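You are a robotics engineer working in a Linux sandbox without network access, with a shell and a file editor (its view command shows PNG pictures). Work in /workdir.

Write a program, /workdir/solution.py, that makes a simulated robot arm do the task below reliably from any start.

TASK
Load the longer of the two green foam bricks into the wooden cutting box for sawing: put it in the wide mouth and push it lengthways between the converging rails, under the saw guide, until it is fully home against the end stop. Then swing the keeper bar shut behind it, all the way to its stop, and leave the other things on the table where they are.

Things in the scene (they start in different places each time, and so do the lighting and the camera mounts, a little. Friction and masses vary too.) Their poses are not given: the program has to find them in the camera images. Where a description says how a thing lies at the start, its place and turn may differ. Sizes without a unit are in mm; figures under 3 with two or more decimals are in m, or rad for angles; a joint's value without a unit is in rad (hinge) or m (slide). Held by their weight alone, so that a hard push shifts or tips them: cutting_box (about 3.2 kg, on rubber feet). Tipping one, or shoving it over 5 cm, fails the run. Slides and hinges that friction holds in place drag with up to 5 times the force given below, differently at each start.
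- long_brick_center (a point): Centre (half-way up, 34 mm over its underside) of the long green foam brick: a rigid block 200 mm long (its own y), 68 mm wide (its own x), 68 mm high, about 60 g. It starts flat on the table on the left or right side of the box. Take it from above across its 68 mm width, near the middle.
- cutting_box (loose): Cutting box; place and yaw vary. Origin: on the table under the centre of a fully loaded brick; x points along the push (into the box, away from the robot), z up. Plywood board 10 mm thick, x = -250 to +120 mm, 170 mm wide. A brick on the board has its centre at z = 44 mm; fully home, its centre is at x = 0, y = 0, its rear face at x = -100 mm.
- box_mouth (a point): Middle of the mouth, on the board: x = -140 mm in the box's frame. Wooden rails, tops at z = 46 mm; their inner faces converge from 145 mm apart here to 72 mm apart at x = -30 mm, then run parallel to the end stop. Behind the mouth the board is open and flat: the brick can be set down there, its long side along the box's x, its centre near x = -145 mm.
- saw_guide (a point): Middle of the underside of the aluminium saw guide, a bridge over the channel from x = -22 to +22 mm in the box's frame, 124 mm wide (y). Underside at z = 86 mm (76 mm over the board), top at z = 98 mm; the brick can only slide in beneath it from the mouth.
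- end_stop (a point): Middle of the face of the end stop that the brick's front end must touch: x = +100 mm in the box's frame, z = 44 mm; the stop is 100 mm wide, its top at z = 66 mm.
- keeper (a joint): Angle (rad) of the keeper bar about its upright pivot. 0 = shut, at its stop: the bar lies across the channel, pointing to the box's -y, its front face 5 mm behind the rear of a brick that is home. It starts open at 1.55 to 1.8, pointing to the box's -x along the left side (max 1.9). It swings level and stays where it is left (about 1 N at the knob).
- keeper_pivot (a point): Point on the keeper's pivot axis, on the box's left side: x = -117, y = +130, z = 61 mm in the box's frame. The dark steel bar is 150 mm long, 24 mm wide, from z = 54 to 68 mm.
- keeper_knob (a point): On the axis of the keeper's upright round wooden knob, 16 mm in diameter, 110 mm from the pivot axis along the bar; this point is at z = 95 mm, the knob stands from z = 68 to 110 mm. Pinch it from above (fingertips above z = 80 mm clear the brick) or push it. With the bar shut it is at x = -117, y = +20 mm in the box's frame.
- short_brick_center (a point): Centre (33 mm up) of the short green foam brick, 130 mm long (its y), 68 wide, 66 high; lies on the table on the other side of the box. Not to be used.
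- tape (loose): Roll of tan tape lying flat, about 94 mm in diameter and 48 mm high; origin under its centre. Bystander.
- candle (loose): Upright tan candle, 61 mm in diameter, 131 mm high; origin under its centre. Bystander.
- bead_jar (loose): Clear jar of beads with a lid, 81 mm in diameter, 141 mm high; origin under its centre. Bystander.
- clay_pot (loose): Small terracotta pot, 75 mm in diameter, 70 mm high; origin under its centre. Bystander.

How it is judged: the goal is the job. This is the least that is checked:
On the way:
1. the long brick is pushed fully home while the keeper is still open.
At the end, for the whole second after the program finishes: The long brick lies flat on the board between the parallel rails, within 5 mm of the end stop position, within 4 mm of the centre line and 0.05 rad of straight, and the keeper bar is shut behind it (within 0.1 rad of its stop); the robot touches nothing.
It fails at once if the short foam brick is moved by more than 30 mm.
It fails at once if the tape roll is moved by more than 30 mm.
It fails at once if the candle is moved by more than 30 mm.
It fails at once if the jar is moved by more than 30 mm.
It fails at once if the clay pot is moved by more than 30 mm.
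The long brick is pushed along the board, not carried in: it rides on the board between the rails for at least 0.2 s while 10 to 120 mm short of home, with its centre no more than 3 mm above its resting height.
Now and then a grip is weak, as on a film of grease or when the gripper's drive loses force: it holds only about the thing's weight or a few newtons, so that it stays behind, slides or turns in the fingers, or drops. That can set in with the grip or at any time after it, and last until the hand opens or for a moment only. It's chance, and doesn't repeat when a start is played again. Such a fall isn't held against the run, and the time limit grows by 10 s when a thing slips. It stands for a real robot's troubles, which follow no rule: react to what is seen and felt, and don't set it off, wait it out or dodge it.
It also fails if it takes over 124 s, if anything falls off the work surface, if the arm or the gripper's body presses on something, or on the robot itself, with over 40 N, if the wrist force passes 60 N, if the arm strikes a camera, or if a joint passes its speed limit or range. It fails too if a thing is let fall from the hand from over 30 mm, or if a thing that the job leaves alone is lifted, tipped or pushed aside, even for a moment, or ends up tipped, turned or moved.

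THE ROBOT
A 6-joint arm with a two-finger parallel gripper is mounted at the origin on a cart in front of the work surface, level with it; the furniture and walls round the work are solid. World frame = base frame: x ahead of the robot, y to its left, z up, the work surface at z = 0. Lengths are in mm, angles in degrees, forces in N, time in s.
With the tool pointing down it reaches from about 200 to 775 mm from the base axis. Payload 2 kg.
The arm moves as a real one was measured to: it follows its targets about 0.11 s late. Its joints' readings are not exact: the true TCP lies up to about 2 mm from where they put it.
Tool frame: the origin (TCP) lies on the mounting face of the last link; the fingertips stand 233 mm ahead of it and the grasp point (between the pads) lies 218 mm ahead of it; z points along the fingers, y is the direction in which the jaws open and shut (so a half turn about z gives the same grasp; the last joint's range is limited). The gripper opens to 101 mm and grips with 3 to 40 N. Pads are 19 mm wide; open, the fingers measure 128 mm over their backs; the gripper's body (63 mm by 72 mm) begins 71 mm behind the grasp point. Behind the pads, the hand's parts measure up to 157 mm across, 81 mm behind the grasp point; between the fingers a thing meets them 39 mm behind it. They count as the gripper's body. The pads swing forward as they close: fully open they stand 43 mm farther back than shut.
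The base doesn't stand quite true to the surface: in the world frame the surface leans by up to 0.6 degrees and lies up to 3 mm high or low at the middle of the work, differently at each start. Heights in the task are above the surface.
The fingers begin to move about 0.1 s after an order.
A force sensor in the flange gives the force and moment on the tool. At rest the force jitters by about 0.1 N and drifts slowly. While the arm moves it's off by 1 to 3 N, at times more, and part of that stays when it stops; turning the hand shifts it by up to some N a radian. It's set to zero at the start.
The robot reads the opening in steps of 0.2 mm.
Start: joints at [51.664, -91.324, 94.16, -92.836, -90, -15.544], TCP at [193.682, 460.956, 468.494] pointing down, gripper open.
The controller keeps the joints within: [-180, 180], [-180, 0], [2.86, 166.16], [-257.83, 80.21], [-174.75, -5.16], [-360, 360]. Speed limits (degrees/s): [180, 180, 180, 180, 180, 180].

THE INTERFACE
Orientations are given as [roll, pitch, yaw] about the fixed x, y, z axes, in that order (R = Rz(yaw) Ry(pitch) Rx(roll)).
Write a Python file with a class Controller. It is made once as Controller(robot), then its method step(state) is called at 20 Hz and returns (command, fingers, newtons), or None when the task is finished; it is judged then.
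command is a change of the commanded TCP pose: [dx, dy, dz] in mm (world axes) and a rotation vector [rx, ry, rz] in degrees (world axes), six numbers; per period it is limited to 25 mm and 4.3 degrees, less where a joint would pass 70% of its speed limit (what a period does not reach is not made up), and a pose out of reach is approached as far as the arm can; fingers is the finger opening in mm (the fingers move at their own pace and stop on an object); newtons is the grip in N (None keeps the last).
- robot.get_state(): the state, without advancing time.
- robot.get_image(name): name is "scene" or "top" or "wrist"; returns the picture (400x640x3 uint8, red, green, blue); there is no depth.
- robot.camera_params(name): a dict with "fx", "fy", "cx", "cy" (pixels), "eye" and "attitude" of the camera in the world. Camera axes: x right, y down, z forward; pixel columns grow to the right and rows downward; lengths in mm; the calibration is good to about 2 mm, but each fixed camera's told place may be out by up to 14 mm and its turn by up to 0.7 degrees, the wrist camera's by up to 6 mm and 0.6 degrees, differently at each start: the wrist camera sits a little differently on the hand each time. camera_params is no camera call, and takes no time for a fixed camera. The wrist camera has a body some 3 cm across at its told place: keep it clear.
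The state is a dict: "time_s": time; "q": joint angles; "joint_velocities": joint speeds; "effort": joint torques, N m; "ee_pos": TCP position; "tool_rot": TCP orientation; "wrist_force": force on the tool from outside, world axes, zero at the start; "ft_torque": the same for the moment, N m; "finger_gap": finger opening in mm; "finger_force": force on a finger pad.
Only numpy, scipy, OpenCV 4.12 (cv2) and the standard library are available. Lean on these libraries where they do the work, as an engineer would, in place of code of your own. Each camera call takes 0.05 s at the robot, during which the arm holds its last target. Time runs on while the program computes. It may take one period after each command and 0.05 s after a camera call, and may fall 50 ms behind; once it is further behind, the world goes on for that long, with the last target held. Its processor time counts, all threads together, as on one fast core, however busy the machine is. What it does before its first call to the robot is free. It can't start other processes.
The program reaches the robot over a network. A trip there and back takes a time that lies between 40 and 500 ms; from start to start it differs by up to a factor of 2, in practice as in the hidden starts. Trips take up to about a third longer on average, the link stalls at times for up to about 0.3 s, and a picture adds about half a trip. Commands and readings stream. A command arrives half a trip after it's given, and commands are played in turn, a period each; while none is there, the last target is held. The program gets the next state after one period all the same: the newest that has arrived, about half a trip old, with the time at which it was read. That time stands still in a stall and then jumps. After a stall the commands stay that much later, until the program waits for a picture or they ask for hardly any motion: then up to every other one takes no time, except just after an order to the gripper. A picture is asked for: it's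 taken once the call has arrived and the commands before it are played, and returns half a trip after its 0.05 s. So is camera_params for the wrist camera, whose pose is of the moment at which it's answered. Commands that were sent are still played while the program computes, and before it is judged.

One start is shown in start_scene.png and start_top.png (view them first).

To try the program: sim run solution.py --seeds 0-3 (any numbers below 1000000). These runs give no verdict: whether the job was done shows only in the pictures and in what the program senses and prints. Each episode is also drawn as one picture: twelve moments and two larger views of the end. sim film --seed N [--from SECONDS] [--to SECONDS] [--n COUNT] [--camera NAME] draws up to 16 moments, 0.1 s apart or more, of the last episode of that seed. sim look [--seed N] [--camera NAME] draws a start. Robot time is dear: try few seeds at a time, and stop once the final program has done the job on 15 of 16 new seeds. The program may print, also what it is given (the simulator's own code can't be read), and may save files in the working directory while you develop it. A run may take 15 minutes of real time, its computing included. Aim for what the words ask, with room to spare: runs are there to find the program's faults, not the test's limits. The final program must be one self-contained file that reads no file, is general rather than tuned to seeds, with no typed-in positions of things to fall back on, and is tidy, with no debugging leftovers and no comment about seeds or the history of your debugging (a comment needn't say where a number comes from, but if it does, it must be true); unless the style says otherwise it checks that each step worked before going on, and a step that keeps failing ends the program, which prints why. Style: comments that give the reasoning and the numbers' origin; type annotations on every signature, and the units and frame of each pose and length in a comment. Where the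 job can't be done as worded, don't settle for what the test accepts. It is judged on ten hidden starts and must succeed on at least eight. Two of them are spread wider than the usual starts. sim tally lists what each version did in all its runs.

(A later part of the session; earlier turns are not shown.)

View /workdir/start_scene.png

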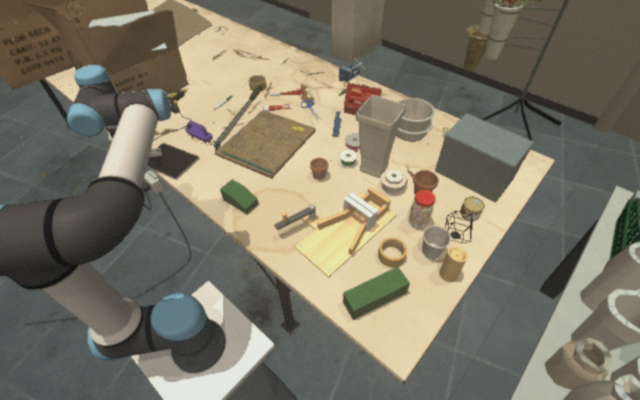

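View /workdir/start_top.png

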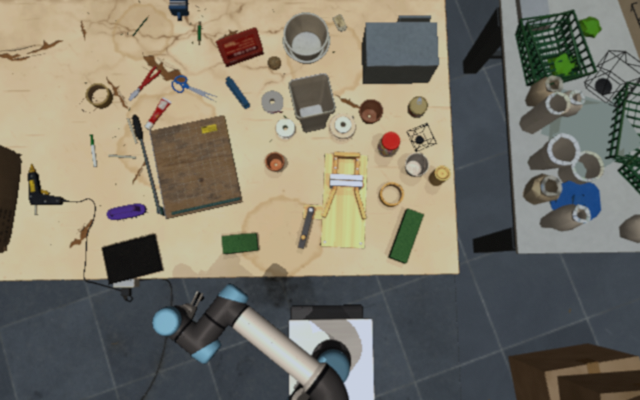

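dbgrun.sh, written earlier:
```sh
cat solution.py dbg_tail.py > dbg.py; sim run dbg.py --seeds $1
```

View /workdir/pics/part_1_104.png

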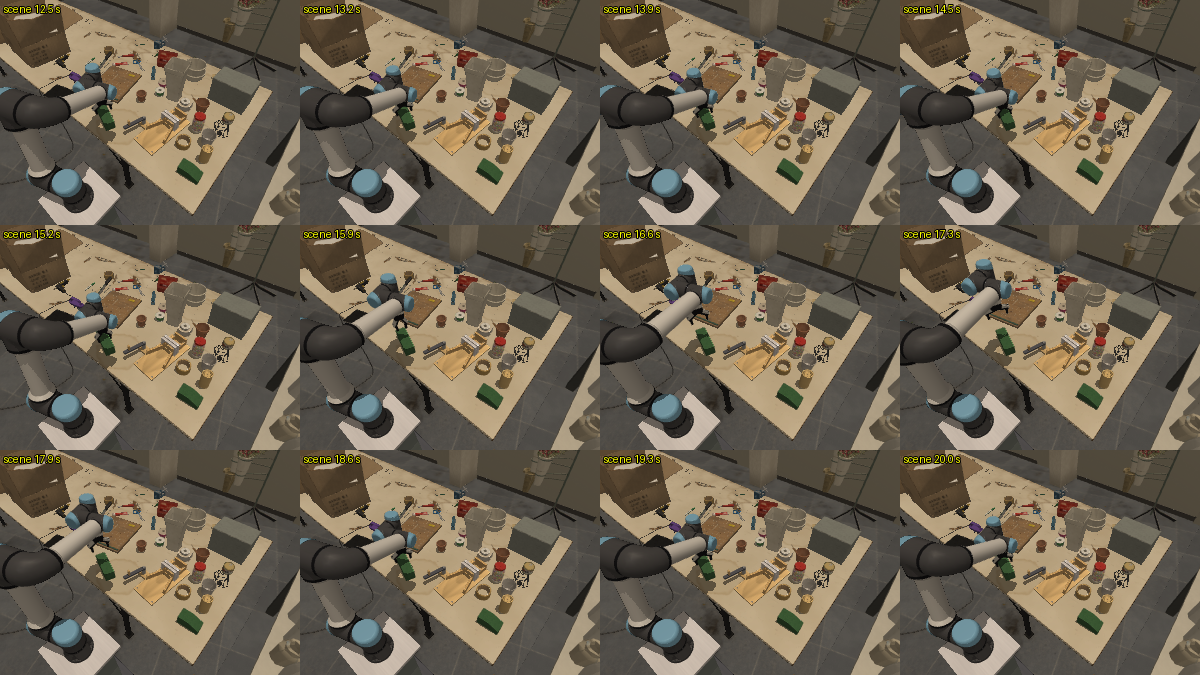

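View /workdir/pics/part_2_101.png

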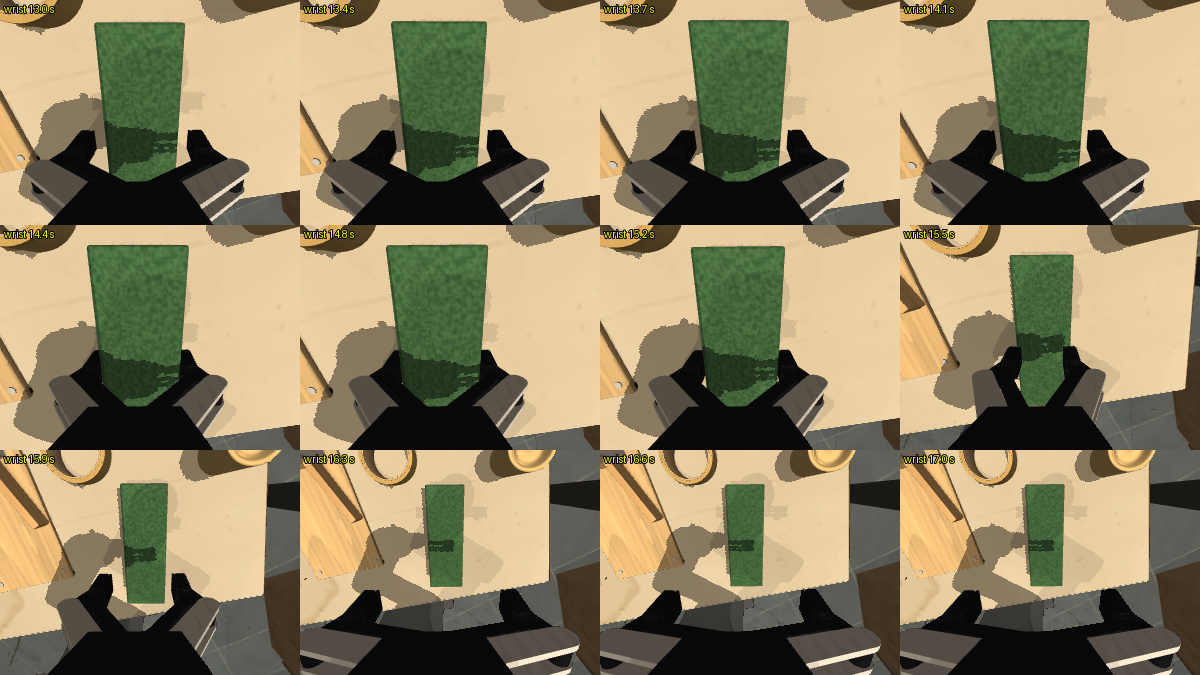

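```bash
cd /workdir; sim run solution.py --seeds 108-115; sim tally; python3 - <<'E'
import cv2,glob,numpy as np
ims=[]
for s in range(100,116):
    im=cv2.imread(glob.glob(f'pics/film_*_{s}.png')[0])
    w=cv2.resize(im[675:955,100:480],(272,200)); a=im[45:225,70:260]; b=im[495:675,970:1160]
    t=np.hstack([cv2.resize(a,(184,200)),cv2.resize(b,(184,200)),w]); cv2.putText(t,str(s),(3,195),0,.6,(0,255,255),2); ims.append(t)
ims+=[ims[0]*0]*2
cv2.imwrite('m.png',np.vstack([np.hstack(ims[i:i+3]) for i in range(0,18,3)]))
E
```

View /workdir/m.png

```text
seed 108: ran (80.75 s, 1.33 s of it while the program computed)
  peaks (forces smoothed over 0.04 s; joint_speed as a share of its limit): {'wrist_N': 17.83, 'joint_speed': 0.52}
  printed:
      7.4 s  box at x 632, y 118 mm; 91% of its edges match
     16.2 s  failed: the brick slipped out of the fingers
     39.3 s  brick at x -149.4, y -0.7 mm in the box; keeper at 1.609 rad
     58.6 s  brick at x 0.7, y 1.1 mm in the box; keeper at 1.611 rad
     79.2 s  brick at x -0.1, y 0.9 mm in the box; keeper at -0.000 rad
     79.2 s  done: the brick is home and the keeper is shut
seed 109: ran (60.58 s, 1.4 s of it while the program computed)
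  peaks (forces smoothed over 0.04 s; joint_speed as a share of its limit): {'wrist_N': 15.09, 'joint_speed': 0.43}
  printed:
      7.4 s  box at x 691, y 14 mm; 81% of its edges match
     26.0 s  brick at x -149.6, y -0.2 mm in the box; keeper at 1.740 rad
     42.0 s  brick at x -0.1, y 0.7 mm in the box; keeper at 1.740 rad
     59.1 s  brick at x -0.1, y 1.2 mm in the box; keeper at 0.000 rad
     59.1 s  done: the brick is home and the keeper is shut
seed 110: ran (68.46 s, 1.38 s of it while the program computed)
  peaks (forces smoothed over 0.04 s; joint_speed as a share of its limit): {'wrist_N': 14.1, 'joint_speed': 0.43}
  printed:
      7.8 s  box at x 636, y 6 mm; 92% of its edges match
     28.0 s  brick at x -148.1, y -0.4 mm in the box; keeper at 1.774 rad
     46.5 s  brick at x -0.7, y 1.3 mm in the box; keeper at 1.775 rad
     66.9 s  brick at x -0.8, y 1.2 mm in the box; keeper at 0.002 rad
     66.9 s  done: the brick is home and the keeper is shut
seed 111: ran (65.13 s, 1.32 s of it while the program computed)
  peaks (forces smoothed over 0.04 s; joint_speed as a share of its limit): {'wrist_N': 15.8, 'joint_speed': 0.43}
  printed:
      7.7 s  box at x 674, y -128 mm; 88% of its edges match
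     28.5 s  brick at x -148.7, y -1.5 mm in the box; keeper at 1.657 rad
     44.9 s  brick at x 2.2, y 1.7 mm in the box; keeper at 1.659 rad
     63.6 s  brick at x 1.6, y 1.7 mm in the box; keeper at -0.009 rad
     63.6 s  done: the brick is home and the keeper is shut
seed 112: ran (59.31 s, 1.32 s of it while the program computed)
  peaks (forces smoothed over 0.04 s; joint_speed as a share of its limit): {'wrist_N': 13.85, 'joint_speed': 0.42}
  printed:
      7.1 s  box at x 624, y 4 mm; 95% of its edges match
     24.8 s  brick at x -148.0, y -1.1 mm in the box; keeper at 1.677 rad
     40.4 s  brick at x -0.2, y 0.4 mm in the box; keeper at 1.676 rad
     57.8 s  brick at x -1.0, y 0.6 mm in the box; keeper at 0.001 rad
     57.8 s  done: the brick is home and the keeper is shut
seed 113: ran (66.81 s, 1.37 s of it while the program computed)
  peaks (forces smoothed over 0.04 s; joint_speed as a share of its limit): {'wrist_N': 16.05, 'joint_speed': 0.54}
  printed:
      7.4 s  box at x 602, y 66 mm; 87% of its edges match
     27.6 s  brick at x -149.6, y -0.5 mm in the box; keeper at 1.784 rad
     45.5 s  brick at x 0.2, y 1.8 mm in the box; keeper at 1.784 rad
     65.3 s  brick at x -0.0, y 1.7 mm in the box; keeper at -0.001 rad
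     65.3 s  done: the brick is home and the keeper is shut
seed 114: ran (63.29 s, 1.28 s of it while the program computed)
  peaks (forces smoothed over 0.04 s; joint_speed as a share of its limit): {'wrist_N': 15.89, 'joint_speed': 0.43}
  printed:
      7.4 s  box at x 674, y -70 mm; 88% of its edges match
     27.9 s  brick at x -149.0, y -0.6 mm in the box; keeper at 1.737 rad
     44.1 s  brick at x -0.1, y 2.3 mm in the box; keeper at 1.738 rad
     61.7 s  brick at x -0.2, y 2.3 mm in the box; keeper at 0.001 rad
     61.7 s  done: the brick is home and the keeper is shut
seed 115: ran (65.79 s, 1.3 s of it while the program computed)
  peaks (forces smoothed over 0.04 s; joint_speed as a share of its limit): {'wrist_N': 17.7, 'joint_speed': 0.43}
  printed:
      7.4 s  box at x 676, y 80 mm; 91% of its edges match
     27.9 s  brick at x -148.7, y -0.1 mm in the box; keeper at 1.767 rad
     45.5 s  brick at x -0.4, y 1.3 mm in the box; keeper at 1.768 rad
     64.3 s  brick at x -0.2, y 1.0 mm in the box; keeper at -0.001 rad
     64.3 s  done: the brick is home and the keeper is shut
seed 108 drawn, picture: /workdir/pics/film_32_108.png
seed 109 drawn, picture: /workdir/pics/film_32_109.png
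seed 110 drawn, picture: /workdir/pics/film_32_110.png
seed 111 drawn, picture: /workdir/pics/film_32_111.png
seed 112 drawn, picture: /workdir/pics/film_32_112.png
seed 113 drawn, picture: /workdir/pics/film_32_113.png
seed 114 drawn, picture: /workdir/pics/film_32_114.png
seed 115 drawn, picture: /workdir/pics/film_32_115.png
8 run
version 1, probe.py: 1 runs, on seeds 1; peak wrist force 1 N, highest fall 0 mm, largest shift of a thing to be left alone 0 mm
version 2, probe2.py: 3 runs, on seeds 4,20,23; peak wrist force 1 N, highest fall 0 mm, largest shift of a thing to be left alone 0 mm
version 3, dbg.py: 1 runs, on seeds 1; peak wrist force 14 N, highest fall 0 mm, largest shift of a thing to be left alone 0 mm
version 4, dbg.py: 4 runs, on seeds 20-23; peak wrist force 17 N, highest fall 0 mm, largest shift of a thing to be left alone 0 mm
version 5, drop.py: 1 runs, on seeds 5; peak wrist force 15 N, highest fall 38 mm, largest shift of a thing to be left alone 0 mm
version 6, drop.py: 2 runs, on seeds 7-8; peak wrist force 15 N, highest fall 83 mm, largest shift of a thing to be left alone 0 mm
version 7, drop.py: 1 runs, on seeds 10; peak wrist force 16 N, highest fall 86 mm, largest shift of a thing to be left alone 0 mm
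version 8, drop.py: 1 runs, on seeds 17; peak wrist force 15 N, highest fall 117 mm, largest shift of a thing to be left alone 0 mm
version 9, lean.py: 1 runs, on seeds 13; peak wrist force 15 N, highest fall 5 mm, largest shift of a thing to be left alone 0 mm
version 10, lean.py: 1 runs, on seeds 19; peak wrist force 15 N, highest fall 52 mm, largest shift of a thing to be left alone 0 mm
version 11, solution.py as it stands: 16 runs, on seeds 100-115; peak wrist force 19 N, highest fall 0 mm, largest shift of a thing to be left alone 0 mm
```

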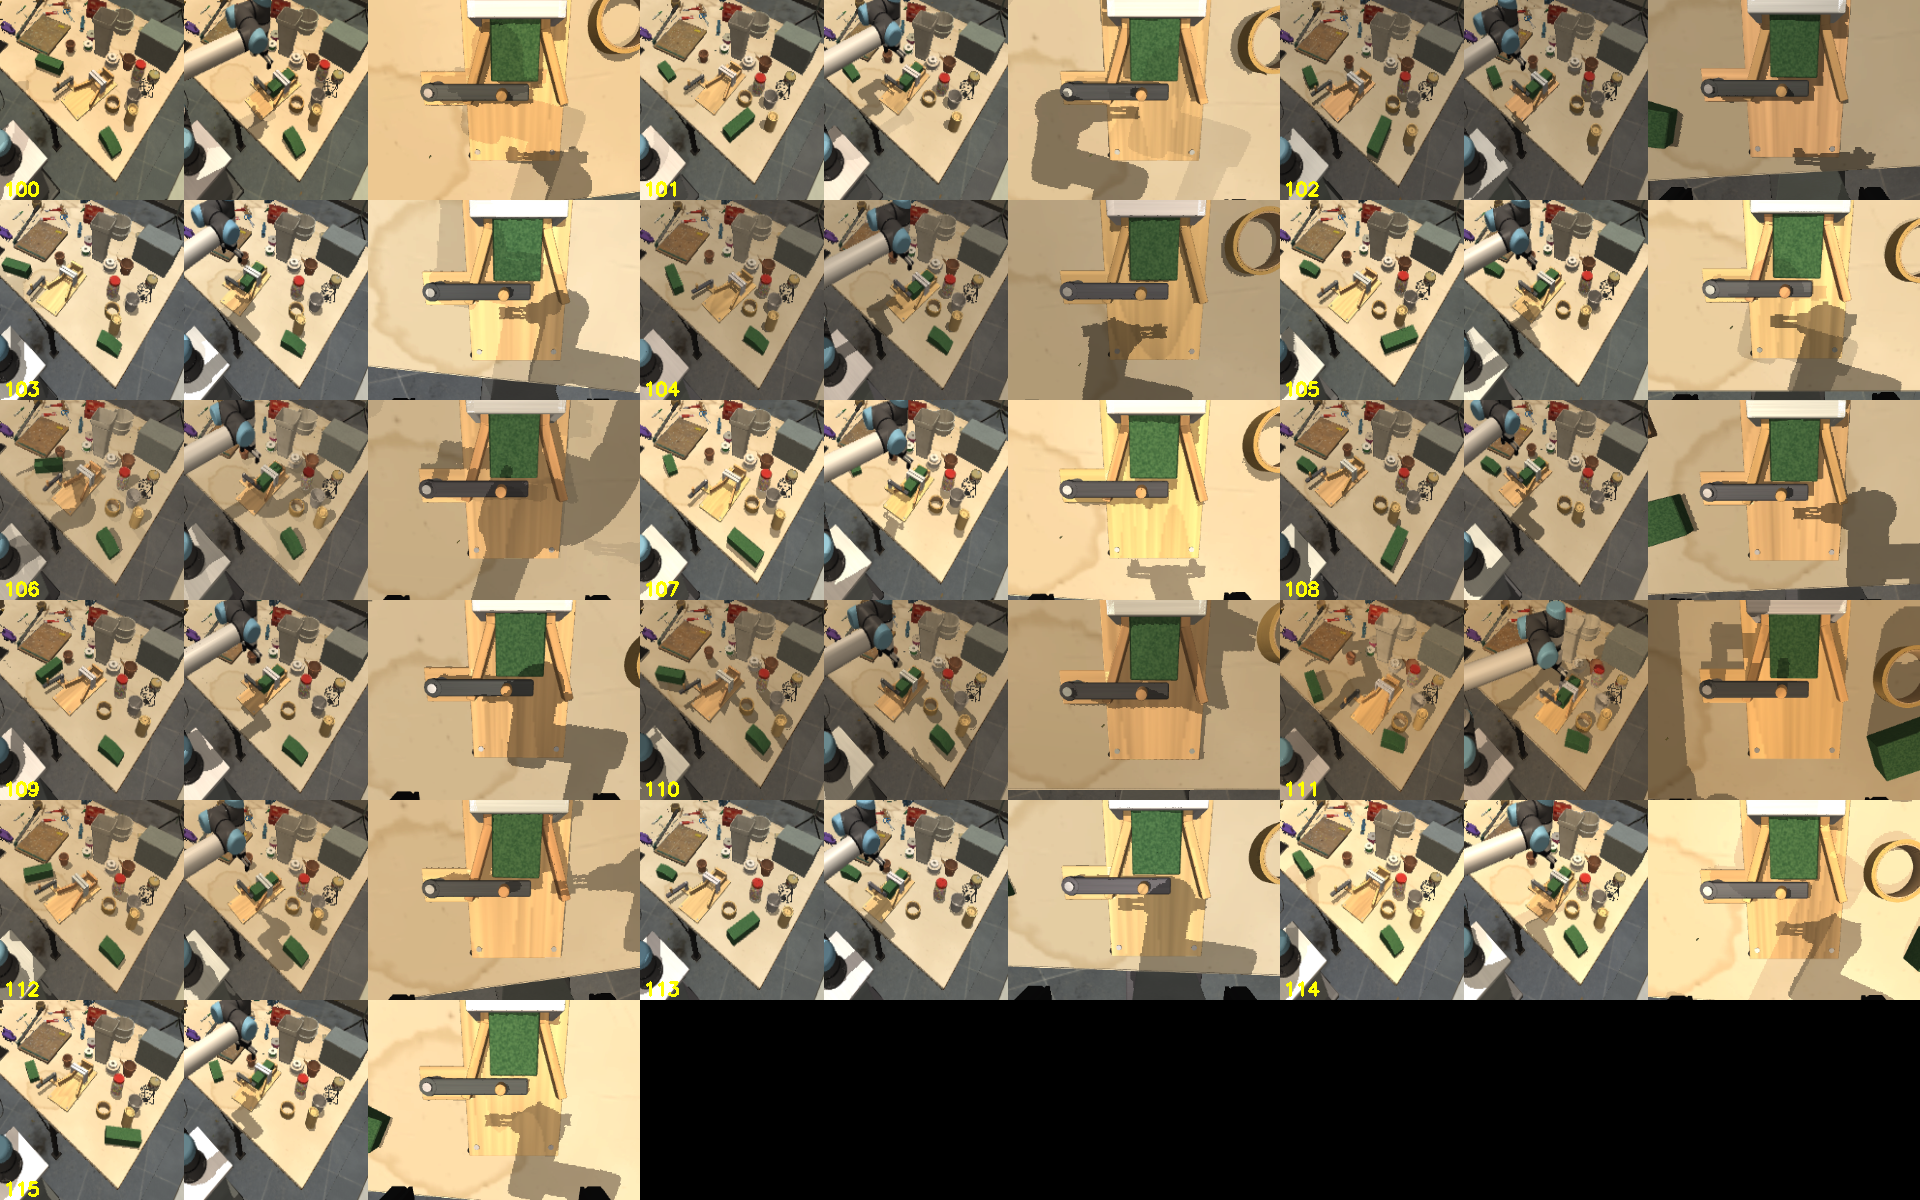

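```bash
cd /workdir; rm -rf t[1-6].py vis.py old.py probe*.py dbg*.py dbgrun.sh drop*.py lean*.py fn.sh show.py m.png m2.png tops data __pycache__; ls; grep -n -i "seed\|open(\|pickle\|debug" solution.py; sim tally | tail -1
```

```text
pics
solution.py
start_scene.png
start_top.png
version 11, solution.py as it stands: 16 runs, on seeds 100-115; peak wrist force 19 N, highest fall 0 mm, largest shift of a thing to be left alone 0 mm
```

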